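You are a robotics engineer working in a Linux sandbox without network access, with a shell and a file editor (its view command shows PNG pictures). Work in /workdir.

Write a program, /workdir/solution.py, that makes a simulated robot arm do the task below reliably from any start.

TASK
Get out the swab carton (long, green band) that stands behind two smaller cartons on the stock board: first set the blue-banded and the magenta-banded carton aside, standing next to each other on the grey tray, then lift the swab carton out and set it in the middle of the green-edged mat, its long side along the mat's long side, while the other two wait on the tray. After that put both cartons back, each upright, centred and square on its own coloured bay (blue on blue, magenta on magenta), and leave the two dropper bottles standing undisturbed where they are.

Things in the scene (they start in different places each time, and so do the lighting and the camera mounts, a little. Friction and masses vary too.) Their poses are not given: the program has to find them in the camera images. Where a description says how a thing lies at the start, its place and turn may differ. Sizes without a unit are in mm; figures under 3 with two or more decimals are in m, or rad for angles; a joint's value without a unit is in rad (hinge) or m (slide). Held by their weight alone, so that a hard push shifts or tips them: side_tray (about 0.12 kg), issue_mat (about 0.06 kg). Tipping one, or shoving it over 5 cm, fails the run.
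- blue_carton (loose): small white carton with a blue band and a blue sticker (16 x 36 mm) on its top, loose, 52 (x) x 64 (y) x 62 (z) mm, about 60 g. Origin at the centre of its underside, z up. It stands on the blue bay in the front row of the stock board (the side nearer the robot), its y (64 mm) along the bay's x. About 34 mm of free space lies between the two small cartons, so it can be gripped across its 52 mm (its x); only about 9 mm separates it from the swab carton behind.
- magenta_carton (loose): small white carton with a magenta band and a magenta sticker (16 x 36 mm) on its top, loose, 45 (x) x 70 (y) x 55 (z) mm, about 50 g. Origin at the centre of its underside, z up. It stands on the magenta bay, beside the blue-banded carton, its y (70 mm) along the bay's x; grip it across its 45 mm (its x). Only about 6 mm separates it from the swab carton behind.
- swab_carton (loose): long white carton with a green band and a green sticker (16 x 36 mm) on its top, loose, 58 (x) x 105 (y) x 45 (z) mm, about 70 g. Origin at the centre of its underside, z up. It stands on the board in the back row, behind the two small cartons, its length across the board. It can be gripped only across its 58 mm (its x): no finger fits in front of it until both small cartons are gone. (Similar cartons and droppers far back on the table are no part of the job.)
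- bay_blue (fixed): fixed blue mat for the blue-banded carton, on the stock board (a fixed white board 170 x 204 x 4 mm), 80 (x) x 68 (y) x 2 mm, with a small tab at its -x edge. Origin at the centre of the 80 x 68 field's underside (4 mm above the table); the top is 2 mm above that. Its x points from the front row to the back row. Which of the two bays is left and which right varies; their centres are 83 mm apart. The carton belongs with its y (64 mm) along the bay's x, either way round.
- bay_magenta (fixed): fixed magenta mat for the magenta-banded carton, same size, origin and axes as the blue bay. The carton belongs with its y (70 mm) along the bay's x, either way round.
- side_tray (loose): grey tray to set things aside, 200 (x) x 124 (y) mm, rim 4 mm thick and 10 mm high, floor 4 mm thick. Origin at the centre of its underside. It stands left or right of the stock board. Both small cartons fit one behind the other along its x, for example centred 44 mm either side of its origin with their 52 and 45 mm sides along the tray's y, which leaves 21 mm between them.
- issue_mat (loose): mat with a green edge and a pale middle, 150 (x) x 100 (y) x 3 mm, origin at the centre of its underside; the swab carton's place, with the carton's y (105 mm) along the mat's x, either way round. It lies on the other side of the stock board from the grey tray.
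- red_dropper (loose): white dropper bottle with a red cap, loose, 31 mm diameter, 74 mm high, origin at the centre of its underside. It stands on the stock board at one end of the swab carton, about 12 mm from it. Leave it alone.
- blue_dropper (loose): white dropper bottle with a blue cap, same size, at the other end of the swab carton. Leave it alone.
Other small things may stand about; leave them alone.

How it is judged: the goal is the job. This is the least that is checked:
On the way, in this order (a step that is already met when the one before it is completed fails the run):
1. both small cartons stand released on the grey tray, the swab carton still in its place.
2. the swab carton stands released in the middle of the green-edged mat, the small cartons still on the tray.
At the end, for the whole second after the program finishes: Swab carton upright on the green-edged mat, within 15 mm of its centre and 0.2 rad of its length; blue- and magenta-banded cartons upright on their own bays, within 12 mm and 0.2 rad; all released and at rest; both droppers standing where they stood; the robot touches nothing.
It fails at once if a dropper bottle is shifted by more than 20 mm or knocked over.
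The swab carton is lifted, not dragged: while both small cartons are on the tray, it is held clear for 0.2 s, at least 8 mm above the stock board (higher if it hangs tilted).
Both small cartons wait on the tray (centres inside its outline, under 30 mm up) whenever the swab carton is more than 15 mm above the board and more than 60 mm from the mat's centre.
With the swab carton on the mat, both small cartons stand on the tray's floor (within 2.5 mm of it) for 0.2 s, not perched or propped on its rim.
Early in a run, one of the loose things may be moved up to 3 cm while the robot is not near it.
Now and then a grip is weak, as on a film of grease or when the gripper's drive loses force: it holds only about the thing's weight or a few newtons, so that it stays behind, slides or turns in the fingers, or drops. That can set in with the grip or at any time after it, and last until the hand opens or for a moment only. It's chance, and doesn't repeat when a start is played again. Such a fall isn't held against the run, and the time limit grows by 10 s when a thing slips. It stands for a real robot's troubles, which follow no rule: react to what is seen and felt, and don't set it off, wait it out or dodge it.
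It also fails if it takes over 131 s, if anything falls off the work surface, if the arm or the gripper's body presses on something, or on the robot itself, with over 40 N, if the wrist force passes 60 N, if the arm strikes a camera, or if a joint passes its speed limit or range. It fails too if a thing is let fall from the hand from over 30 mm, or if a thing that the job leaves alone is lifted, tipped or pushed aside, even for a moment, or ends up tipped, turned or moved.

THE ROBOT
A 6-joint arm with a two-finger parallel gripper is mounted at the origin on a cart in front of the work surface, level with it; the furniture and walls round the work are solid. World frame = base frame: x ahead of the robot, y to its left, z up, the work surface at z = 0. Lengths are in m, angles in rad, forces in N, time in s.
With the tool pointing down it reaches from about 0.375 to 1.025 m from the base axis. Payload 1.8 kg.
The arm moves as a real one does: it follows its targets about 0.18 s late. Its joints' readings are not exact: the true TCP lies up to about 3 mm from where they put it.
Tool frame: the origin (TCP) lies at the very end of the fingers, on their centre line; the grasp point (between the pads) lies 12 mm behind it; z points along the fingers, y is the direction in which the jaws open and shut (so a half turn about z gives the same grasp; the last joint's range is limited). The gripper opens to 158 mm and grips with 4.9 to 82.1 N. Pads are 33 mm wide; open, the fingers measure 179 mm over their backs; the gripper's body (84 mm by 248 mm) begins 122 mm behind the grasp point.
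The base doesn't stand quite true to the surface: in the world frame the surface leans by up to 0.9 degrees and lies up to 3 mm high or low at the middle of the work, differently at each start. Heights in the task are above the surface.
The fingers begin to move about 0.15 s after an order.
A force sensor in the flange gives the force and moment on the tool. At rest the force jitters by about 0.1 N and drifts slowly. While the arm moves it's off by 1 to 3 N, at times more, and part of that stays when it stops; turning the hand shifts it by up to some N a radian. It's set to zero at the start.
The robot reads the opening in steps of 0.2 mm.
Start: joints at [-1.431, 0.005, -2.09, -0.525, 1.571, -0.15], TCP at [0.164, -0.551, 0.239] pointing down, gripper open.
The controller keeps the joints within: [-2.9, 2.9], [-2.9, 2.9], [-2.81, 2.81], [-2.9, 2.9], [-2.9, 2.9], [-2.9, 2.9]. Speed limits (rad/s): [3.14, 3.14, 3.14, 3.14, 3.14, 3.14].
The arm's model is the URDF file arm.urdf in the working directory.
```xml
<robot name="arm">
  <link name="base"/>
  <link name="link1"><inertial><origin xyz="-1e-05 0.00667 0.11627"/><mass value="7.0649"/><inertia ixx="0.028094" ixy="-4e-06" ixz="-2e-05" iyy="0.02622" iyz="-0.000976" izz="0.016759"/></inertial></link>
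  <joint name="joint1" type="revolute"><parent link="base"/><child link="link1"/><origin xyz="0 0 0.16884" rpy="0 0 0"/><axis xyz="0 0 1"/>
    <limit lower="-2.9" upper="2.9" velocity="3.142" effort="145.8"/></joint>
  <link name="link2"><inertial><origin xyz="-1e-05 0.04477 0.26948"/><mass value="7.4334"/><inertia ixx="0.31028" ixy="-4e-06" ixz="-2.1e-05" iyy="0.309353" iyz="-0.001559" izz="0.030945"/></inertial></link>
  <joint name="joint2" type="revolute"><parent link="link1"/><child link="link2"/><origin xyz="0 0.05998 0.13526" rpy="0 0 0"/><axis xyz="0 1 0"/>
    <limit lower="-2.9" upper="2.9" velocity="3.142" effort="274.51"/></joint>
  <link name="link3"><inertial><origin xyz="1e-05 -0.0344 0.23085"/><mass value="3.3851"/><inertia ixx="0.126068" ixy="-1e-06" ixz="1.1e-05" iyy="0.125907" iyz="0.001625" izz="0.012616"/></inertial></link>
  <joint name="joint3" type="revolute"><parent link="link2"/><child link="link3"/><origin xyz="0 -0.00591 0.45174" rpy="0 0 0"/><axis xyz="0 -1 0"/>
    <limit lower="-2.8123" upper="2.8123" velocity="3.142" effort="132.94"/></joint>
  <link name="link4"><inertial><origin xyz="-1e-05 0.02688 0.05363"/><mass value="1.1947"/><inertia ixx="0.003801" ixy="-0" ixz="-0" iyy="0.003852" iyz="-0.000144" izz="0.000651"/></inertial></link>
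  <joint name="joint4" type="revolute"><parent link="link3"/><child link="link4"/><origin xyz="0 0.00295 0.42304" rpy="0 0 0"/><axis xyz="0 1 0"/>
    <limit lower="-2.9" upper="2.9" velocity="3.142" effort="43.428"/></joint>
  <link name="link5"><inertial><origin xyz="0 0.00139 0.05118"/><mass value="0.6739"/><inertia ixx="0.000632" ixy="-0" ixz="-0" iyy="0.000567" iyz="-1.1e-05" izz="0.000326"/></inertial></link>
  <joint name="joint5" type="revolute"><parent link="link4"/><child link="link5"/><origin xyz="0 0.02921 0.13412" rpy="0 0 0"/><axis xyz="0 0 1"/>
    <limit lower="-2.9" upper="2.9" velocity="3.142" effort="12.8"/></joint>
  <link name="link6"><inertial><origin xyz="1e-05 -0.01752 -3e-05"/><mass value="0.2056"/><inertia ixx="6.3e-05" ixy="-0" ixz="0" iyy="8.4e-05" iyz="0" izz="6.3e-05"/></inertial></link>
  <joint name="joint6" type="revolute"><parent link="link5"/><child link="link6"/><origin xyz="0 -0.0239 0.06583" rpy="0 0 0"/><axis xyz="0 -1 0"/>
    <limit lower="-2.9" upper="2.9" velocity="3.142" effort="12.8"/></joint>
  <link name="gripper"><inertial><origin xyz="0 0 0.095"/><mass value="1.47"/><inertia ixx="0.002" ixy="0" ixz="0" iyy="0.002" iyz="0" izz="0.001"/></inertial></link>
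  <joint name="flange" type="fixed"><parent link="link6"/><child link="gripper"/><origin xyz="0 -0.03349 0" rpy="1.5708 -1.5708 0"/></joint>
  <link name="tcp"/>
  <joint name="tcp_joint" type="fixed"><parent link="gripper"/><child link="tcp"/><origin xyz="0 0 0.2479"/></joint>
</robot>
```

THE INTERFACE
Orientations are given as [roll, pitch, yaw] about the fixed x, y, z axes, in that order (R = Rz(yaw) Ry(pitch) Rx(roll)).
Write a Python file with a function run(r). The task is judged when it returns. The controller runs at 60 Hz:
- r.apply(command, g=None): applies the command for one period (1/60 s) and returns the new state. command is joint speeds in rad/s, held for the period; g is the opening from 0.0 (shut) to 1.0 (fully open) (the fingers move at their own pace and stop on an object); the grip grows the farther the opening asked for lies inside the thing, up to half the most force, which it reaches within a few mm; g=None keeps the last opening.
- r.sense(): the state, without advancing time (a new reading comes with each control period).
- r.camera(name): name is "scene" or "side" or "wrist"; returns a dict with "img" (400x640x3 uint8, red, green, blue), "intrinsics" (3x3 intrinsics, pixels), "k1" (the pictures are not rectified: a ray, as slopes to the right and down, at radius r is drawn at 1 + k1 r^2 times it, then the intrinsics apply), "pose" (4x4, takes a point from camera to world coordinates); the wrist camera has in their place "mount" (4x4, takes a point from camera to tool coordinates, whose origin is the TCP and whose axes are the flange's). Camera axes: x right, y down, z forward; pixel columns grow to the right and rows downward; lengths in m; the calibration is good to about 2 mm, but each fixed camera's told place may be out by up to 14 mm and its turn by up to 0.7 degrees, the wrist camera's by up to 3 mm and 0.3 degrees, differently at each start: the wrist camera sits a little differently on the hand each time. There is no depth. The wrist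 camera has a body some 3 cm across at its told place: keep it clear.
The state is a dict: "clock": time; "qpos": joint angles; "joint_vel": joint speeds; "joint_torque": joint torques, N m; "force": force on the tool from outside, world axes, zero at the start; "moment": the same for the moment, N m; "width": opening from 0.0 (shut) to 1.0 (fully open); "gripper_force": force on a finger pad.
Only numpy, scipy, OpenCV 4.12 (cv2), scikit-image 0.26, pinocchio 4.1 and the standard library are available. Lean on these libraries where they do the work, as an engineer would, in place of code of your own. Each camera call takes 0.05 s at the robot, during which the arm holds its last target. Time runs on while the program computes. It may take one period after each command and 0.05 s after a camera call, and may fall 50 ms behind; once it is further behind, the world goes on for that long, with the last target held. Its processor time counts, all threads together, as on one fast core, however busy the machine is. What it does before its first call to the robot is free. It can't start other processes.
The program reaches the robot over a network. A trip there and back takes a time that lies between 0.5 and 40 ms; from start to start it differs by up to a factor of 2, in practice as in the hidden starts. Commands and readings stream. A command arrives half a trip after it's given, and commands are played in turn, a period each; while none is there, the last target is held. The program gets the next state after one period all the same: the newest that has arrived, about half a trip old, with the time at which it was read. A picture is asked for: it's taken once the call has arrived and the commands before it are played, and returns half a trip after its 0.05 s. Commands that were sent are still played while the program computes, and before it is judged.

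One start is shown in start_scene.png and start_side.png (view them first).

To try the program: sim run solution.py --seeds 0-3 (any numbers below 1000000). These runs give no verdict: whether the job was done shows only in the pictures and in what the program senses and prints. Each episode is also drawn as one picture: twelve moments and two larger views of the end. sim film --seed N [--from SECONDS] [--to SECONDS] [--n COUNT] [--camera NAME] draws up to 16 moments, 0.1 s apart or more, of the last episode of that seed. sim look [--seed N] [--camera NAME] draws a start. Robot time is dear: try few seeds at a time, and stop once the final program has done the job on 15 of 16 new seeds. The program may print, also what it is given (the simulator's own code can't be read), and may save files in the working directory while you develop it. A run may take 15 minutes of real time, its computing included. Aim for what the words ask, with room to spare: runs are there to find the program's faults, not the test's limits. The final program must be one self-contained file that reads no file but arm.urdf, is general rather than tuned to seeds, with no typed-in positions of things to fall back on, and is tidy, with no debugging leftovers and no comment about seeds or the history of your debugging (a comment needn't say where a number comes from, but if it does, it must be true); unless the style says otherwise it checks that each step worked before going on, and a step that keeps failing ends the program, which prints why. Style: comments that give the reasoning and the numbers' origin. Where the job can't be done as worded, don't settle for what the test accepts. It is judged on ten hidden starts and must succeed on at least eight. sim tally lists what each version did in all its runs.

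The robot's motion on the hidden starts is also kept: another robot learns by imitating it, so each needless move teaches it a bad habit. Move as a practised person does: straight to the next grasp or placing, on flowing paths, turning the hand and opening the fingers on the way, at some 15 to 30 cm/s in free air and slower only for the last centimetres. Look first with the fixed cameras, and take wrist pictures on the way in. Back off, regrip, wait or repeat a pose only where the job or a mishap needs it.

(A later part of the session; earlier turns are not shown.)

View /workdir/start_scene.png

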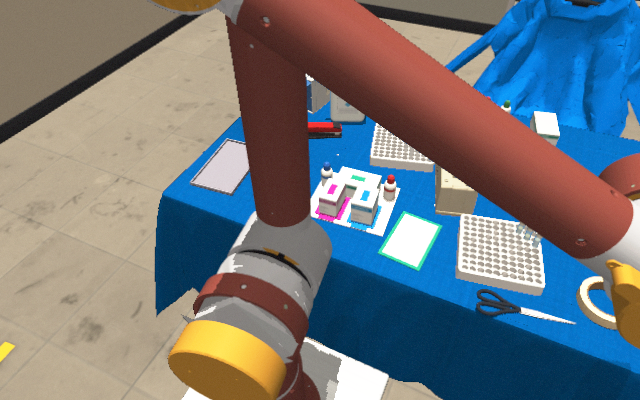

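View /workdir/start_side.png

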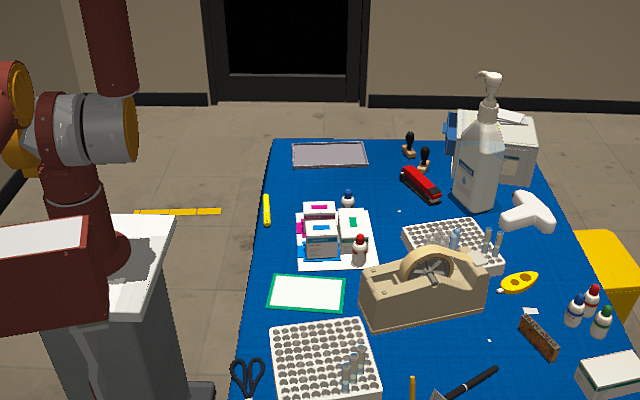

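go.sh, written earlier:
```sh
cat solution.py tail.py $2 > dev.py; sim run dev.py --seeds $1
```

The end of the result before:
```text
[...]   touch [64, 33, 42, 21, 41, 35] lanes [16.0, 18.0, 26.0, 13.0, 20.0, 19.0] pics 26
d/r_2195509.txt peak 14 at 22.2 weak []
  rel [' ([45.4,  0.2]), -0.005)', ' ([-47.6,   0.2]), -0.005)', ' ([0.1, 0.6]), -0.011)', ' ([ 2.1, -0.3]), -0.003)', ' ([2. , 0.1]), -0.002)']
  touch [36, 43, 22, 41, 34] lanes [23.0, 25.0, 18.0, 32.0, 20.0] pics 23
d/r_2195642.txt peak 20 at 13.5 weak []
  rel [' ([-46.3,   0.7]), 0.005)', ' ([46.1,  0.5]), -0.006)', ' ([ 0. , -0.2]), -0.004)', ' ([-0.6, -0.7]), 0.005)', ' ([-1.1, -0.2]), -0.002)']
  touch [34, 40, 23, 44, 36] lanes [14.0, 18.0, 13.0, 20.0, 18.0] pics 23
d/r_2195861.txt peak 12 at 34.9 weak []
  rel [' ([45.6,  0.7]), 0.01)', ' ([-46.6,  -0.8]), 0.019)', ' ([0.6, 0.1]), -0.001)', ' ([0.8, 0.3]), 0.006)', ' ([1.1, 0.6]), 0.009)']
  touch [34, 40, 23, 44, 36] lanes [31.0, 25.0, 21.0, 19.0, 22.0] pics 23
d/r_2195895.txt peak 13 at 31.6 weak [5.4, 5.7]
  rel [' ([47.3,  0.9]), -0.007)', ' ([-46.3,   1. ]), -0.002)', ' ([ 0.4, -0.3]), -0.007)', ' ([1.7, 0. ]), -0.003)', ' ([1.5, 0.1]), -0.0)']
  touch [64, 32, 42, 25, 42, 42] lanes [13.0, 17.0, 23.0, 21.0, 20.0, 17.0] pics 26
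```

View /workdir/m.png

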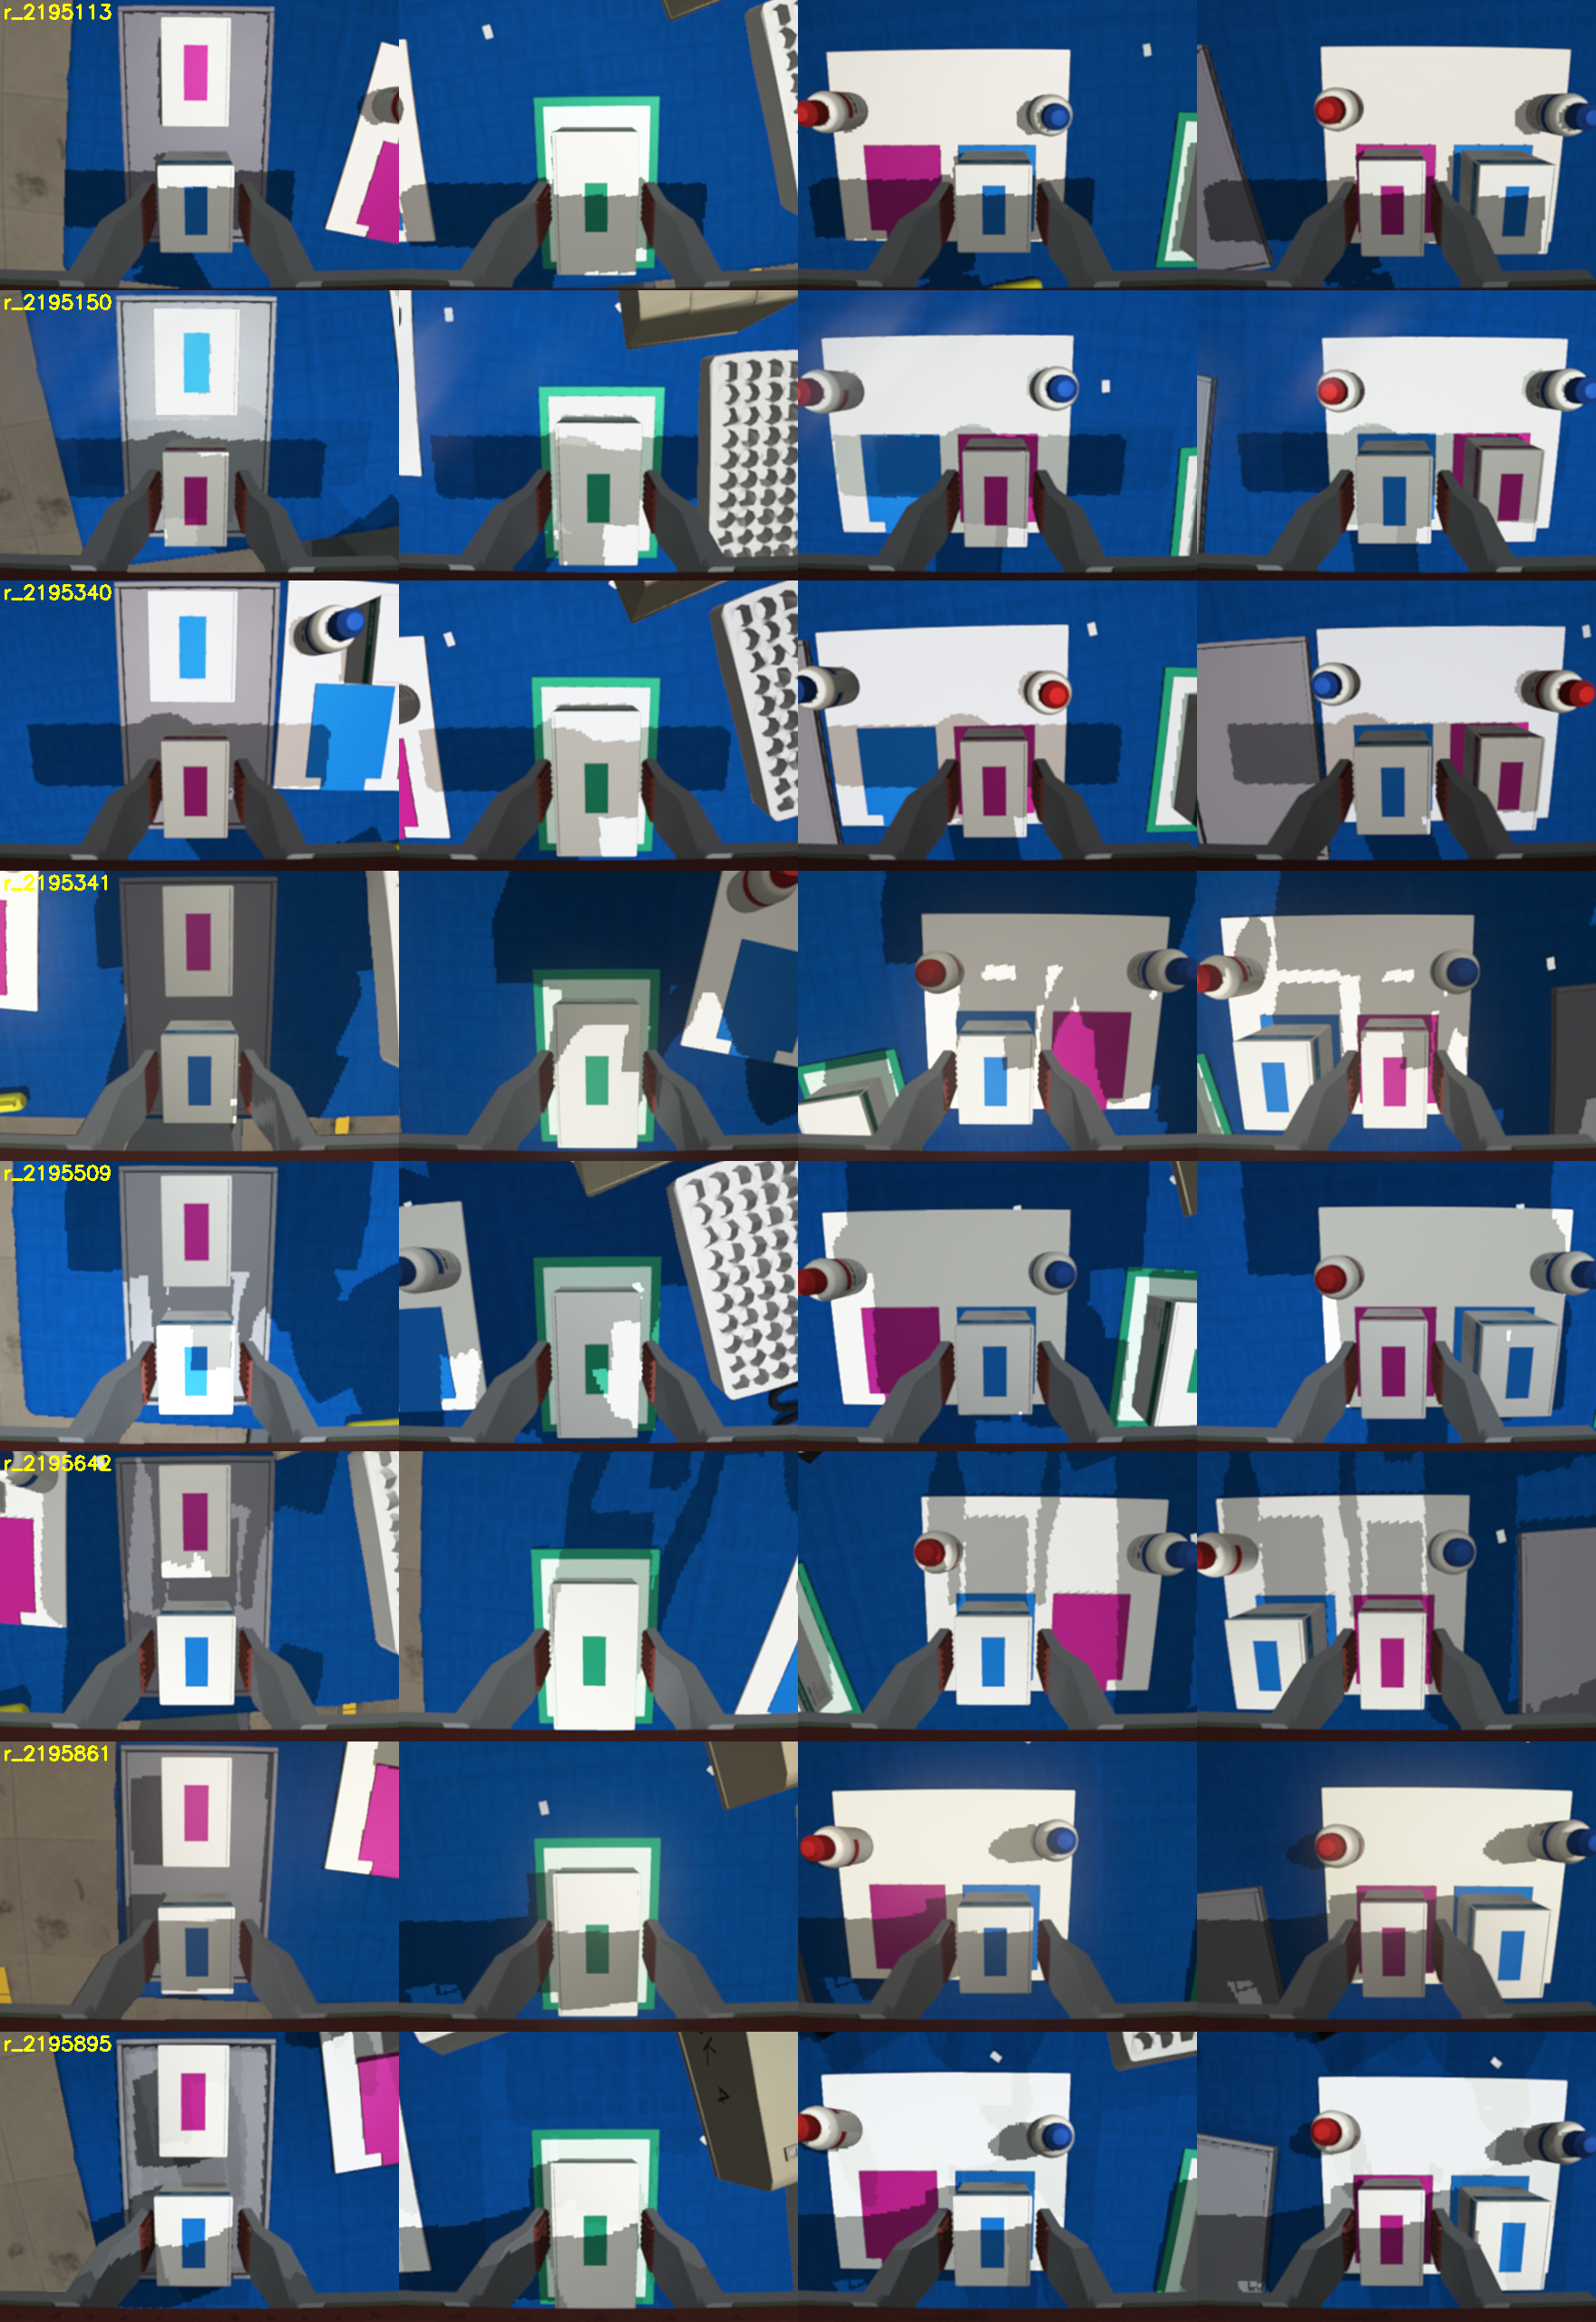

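```bash
cd /workdir; sim run solution.py --seeds 208-215; python3 -c "
import cv2,glob;print(cv2.imread(glob.glob('pics/film_*_208.png')[0]).shape)"; cp pics/film_*_208.png m0.png; sim film --seed 208 --n 2 --camera side
```

View /workdir/m0.png

```text
seed 208: ran (39.4 s, 0.42 s of it while the program computed)
  peaks (forces smoothed over 0.04 s; joint_speed as a share of its limit): {'wrist_N': 11.61, 'joint_speed': 0.32}
  printed:
    5.2 s, blue carton: slipped out of the fingers
    Done: the swab carton is on the mat and both small cartons are on their bays.
seed 209: ran (40.89 s, 0.37 s of it while the program computed)
  peaks (forces smoothed over 0.04 s; joint_speed as a share of its limit): {'wrist_N': 12.94, 'joint_speed': 0.37}
  printed:
    Done: the swab carton is on the mat and both small cartons are on their bays.
seed 210: ran (34.94 s, 0.33 s of it while the program computed)
  peaks (forces smoothed over 0.04 s; joint_speed as a share of its limit): {'wrist_N': 11.63, 'joint_speed': 0.32}
  printed:
    Done: the swab carton is on the mat and both small cartons are on their bays.
seed 211: ran (36.58 s, 0.26 s of it while the program computed)
  peaks (forces smoothed over 0.04 s; joint_speed as a share of its limit): {'wrist_N': 17.43, 'joint_speed': 0.45}
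  printed:
    Done: the swab carton is on the mat and both small cartons are on their bays.
seed 212: ran (40.32 s, 0.34 s of it while the program computed)
  peaks (forces smoothed over 0.04 s; joint_speed as a share of its limit): {'wrist_N': 13.15, 'joint_speed': 0.32}
  printed:
    32.7 s, magenta carton: slipped out of the fingers
    Done: the swab carton is on the mat and both small cartons are on their bays.
seed 213: ran (38.49 s, 0.34 s of it while the program computed)
  peaks (forces smoothed over 0.04 s; joint_speed as a share of its limit): {'wrist_N': 14.29, 'joint_speed': 0.3}
  printed:
    Done: the swab carton is on the mat and both small cartons are on their bays.
seed 214: ran (41.21 s, 0.42 s of it while the program computed)
  peaks (forces smoothed over 0.04 s; joint_speed as a share of its limit): {'wrist_N': 11.26, 'joint_speed': 0.43}
  printed:
    11.6 s, blue carton: slipped out of the fingers
    Done: the swab carton is on the mat and both small cartons are on their bays.
seed 215: ran (36.06 s, 0.33 s of it while the program computed)
  peaks (forces smoothed over 0.04 s; joint_speed as a share of its limit): {'wrist_N': 11.82, 'joint_speed': 0.45}
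  printed:
    Done: the swab carton is on the mat and both small cartons are on their bays.
seed 208 drawn, picture: /workdir/pics/film_48_208.png
seed 209 drawn, picture: /workdir/pics/film_48_209.png
seed 210 drawn, picture: /workdir/pics/film_48_210.png
seed 211 drawn, picture: /workdir/pics/film_48_211.png
seed 212 drawn, picture: /workdir/pics/film_48_212.png
seed 213 drawn, picture: /workdir/pics/film_48_213.png
seed 214 drawn, picture: /workdir/pics/film_48_214.png
seed 215 drawn, picture: /workdir/pics/film_48_215.png
8 run
(1125, 1200, 3)
picture: /workdir/pics/part_2_208.png
```

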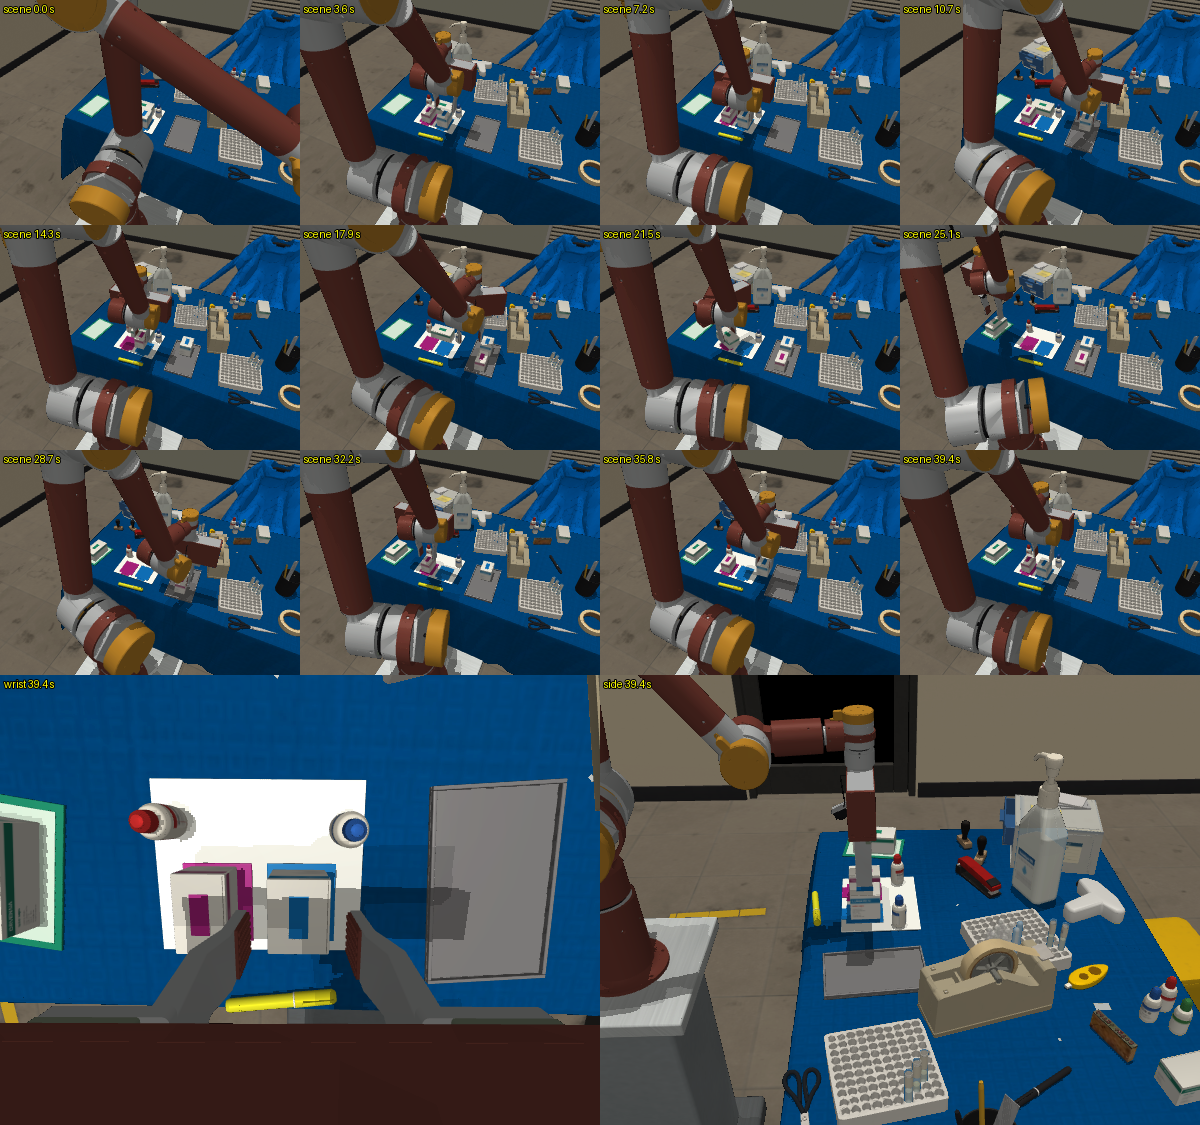

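```bash
cd /workdir; for s in $(seq 200 215); do sim film --seed $s --n 2 --camera side; done | awk '{print $2}' > fl.txt; python3 - <<'E'
import cv2,numpy as np
T=[]
for f in open('fl.txt').read().split():
    i=cv2.imread(f);h,w=i.shape[:2];W=int(round(h*4/3));a,b=i[:,:W],i[:,W:2*W]
    c=lambda x:cv2.resize(x[int(h*.3):int(h*.9),int(W*.33):int(W*.75)],(230,250),interpolation=2)
    T.append(np.hstack([c(b),c(cv2.convertScaleAbs(cv2.absdiff(a,b),alpha=2))]))
print(i.shape)
cv2.imwrite('m.png',np.vstack([np.hstack(T[k:k+4]) for k in range(0,16,4)]))
E=[cv2.resize(cv2.imread(f'pics/film_48_{s}.png')[675:1025,:600],None,fx=.8,fy=.8) for s in range(208,216)]
cv2.imwrite('m0.png',np.vstack([np.hstack(E[:4]),np.hstack(E[4:])]))
E
sim tally
```

View /workdir/m.png

View /workdir/m0.png

```text
(450, 1200, 3)
version 1, p0.py: 1 runs, on seeds 1; peak wrist force 3 N, highest fall 0 mm, largest shift of a thing to be left alone 0 mm
version 2, p1.py: 2 runs, on seeds 1-2; peak wrist force 3 N, highest fall 0 mm, largest shift of a thing to be left alone 0 mm
version 3, dev.py: 1 runs, on seeds 2; peak wrist force 16 N, highest fall 0 mm, largest shift of a thing to be left alone 0 mm
version 4, dev.py: 4 runs, on seeds 0-3; peak wrist force 21 N, highest fall 0 mm, largest shift of a thing to be left alone 130 mm
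version 5, dev.py: 6 runs, on seeds 0,2,4-7; peak wrist force 24 N, highest fall 0 mm, largest shift of a thing to be left alone 0 mm
version 6, dev.py: 4 runs, on seeds 8-11; peak wrist force 44 N, highest fall 24 mm, largest shift of a thing to be left alone 0 mm
version 7, dev.py: 4 runs, on seeds 10-13; peak wrist force 36 N, highest fall 32 mm, largest shift of a thing to be left alone 0 mm
version 8, dev.py: 2 runs, on seeds 11,14; peak wrist force 22 N, highest fall 19 mm, largest shift of a thing to be left alone 0 mm
version 9, dev.py: 8 runs, on seeds 100-107; peak wrist force 17 N, highest fall 0 mm, largest shift of a thing to be left alone 0 mm
version 10, dev.py: 8 runs, on seeds 200-207; peak wrist force 18 N, highest fall 0 mm, largest shift of a thing to be left alone 0 mm
version 11, solution.py as it stands: 8 runs, on seeds 208-215; peak wrist force 17 N, highest fall 0 mm, largest shift of a thing to be left alone 0 mm
```

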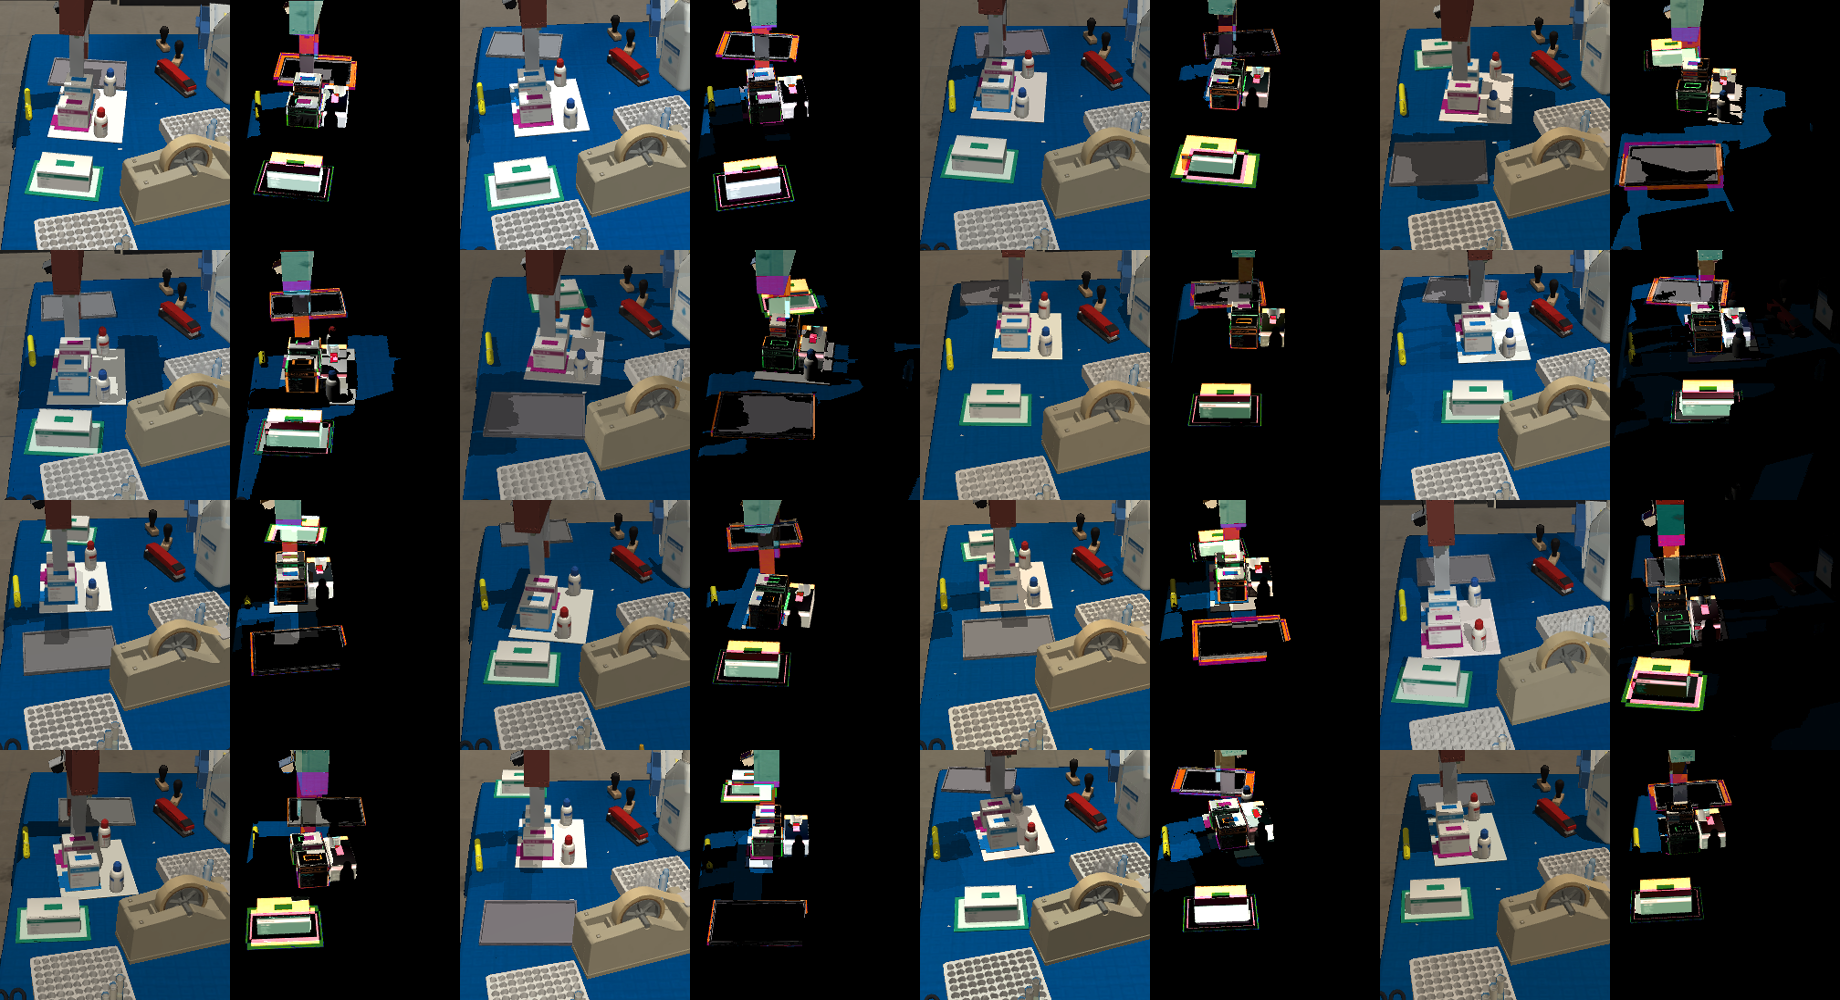

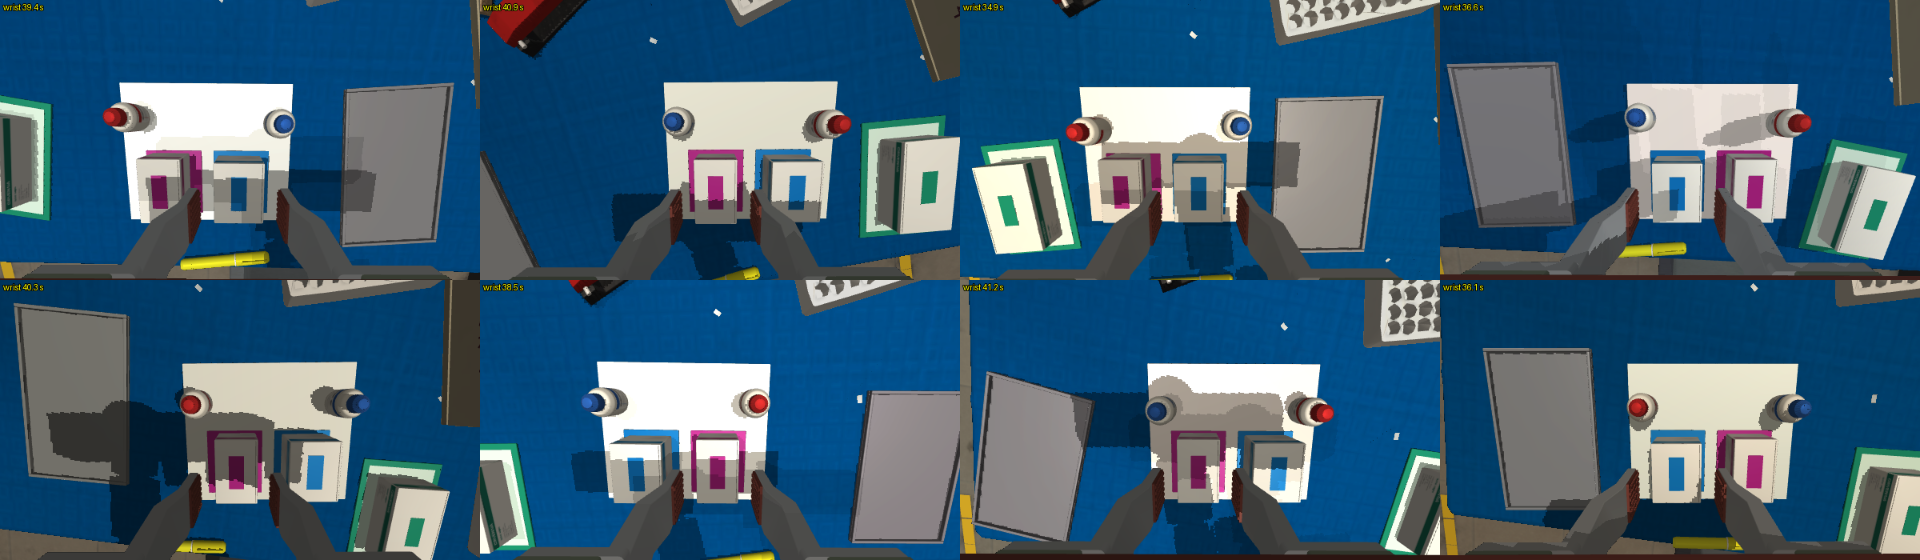

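```bash
cd /workdir; rm -rf d __pycache__ p0.py p1.py a1.py t[0-7].py tr.py v.py sm.py ed.py tail.py drop.py slide.py dev.py go.sh fl.txt m.png m0.png; ls; grep -niE "seed|debug|pickle|imwrite" solution.py; wc -l solution.py
```

```text
arm.urdf
pics
solution.py
start_scene.png
start_side.png
864 solution.py
```

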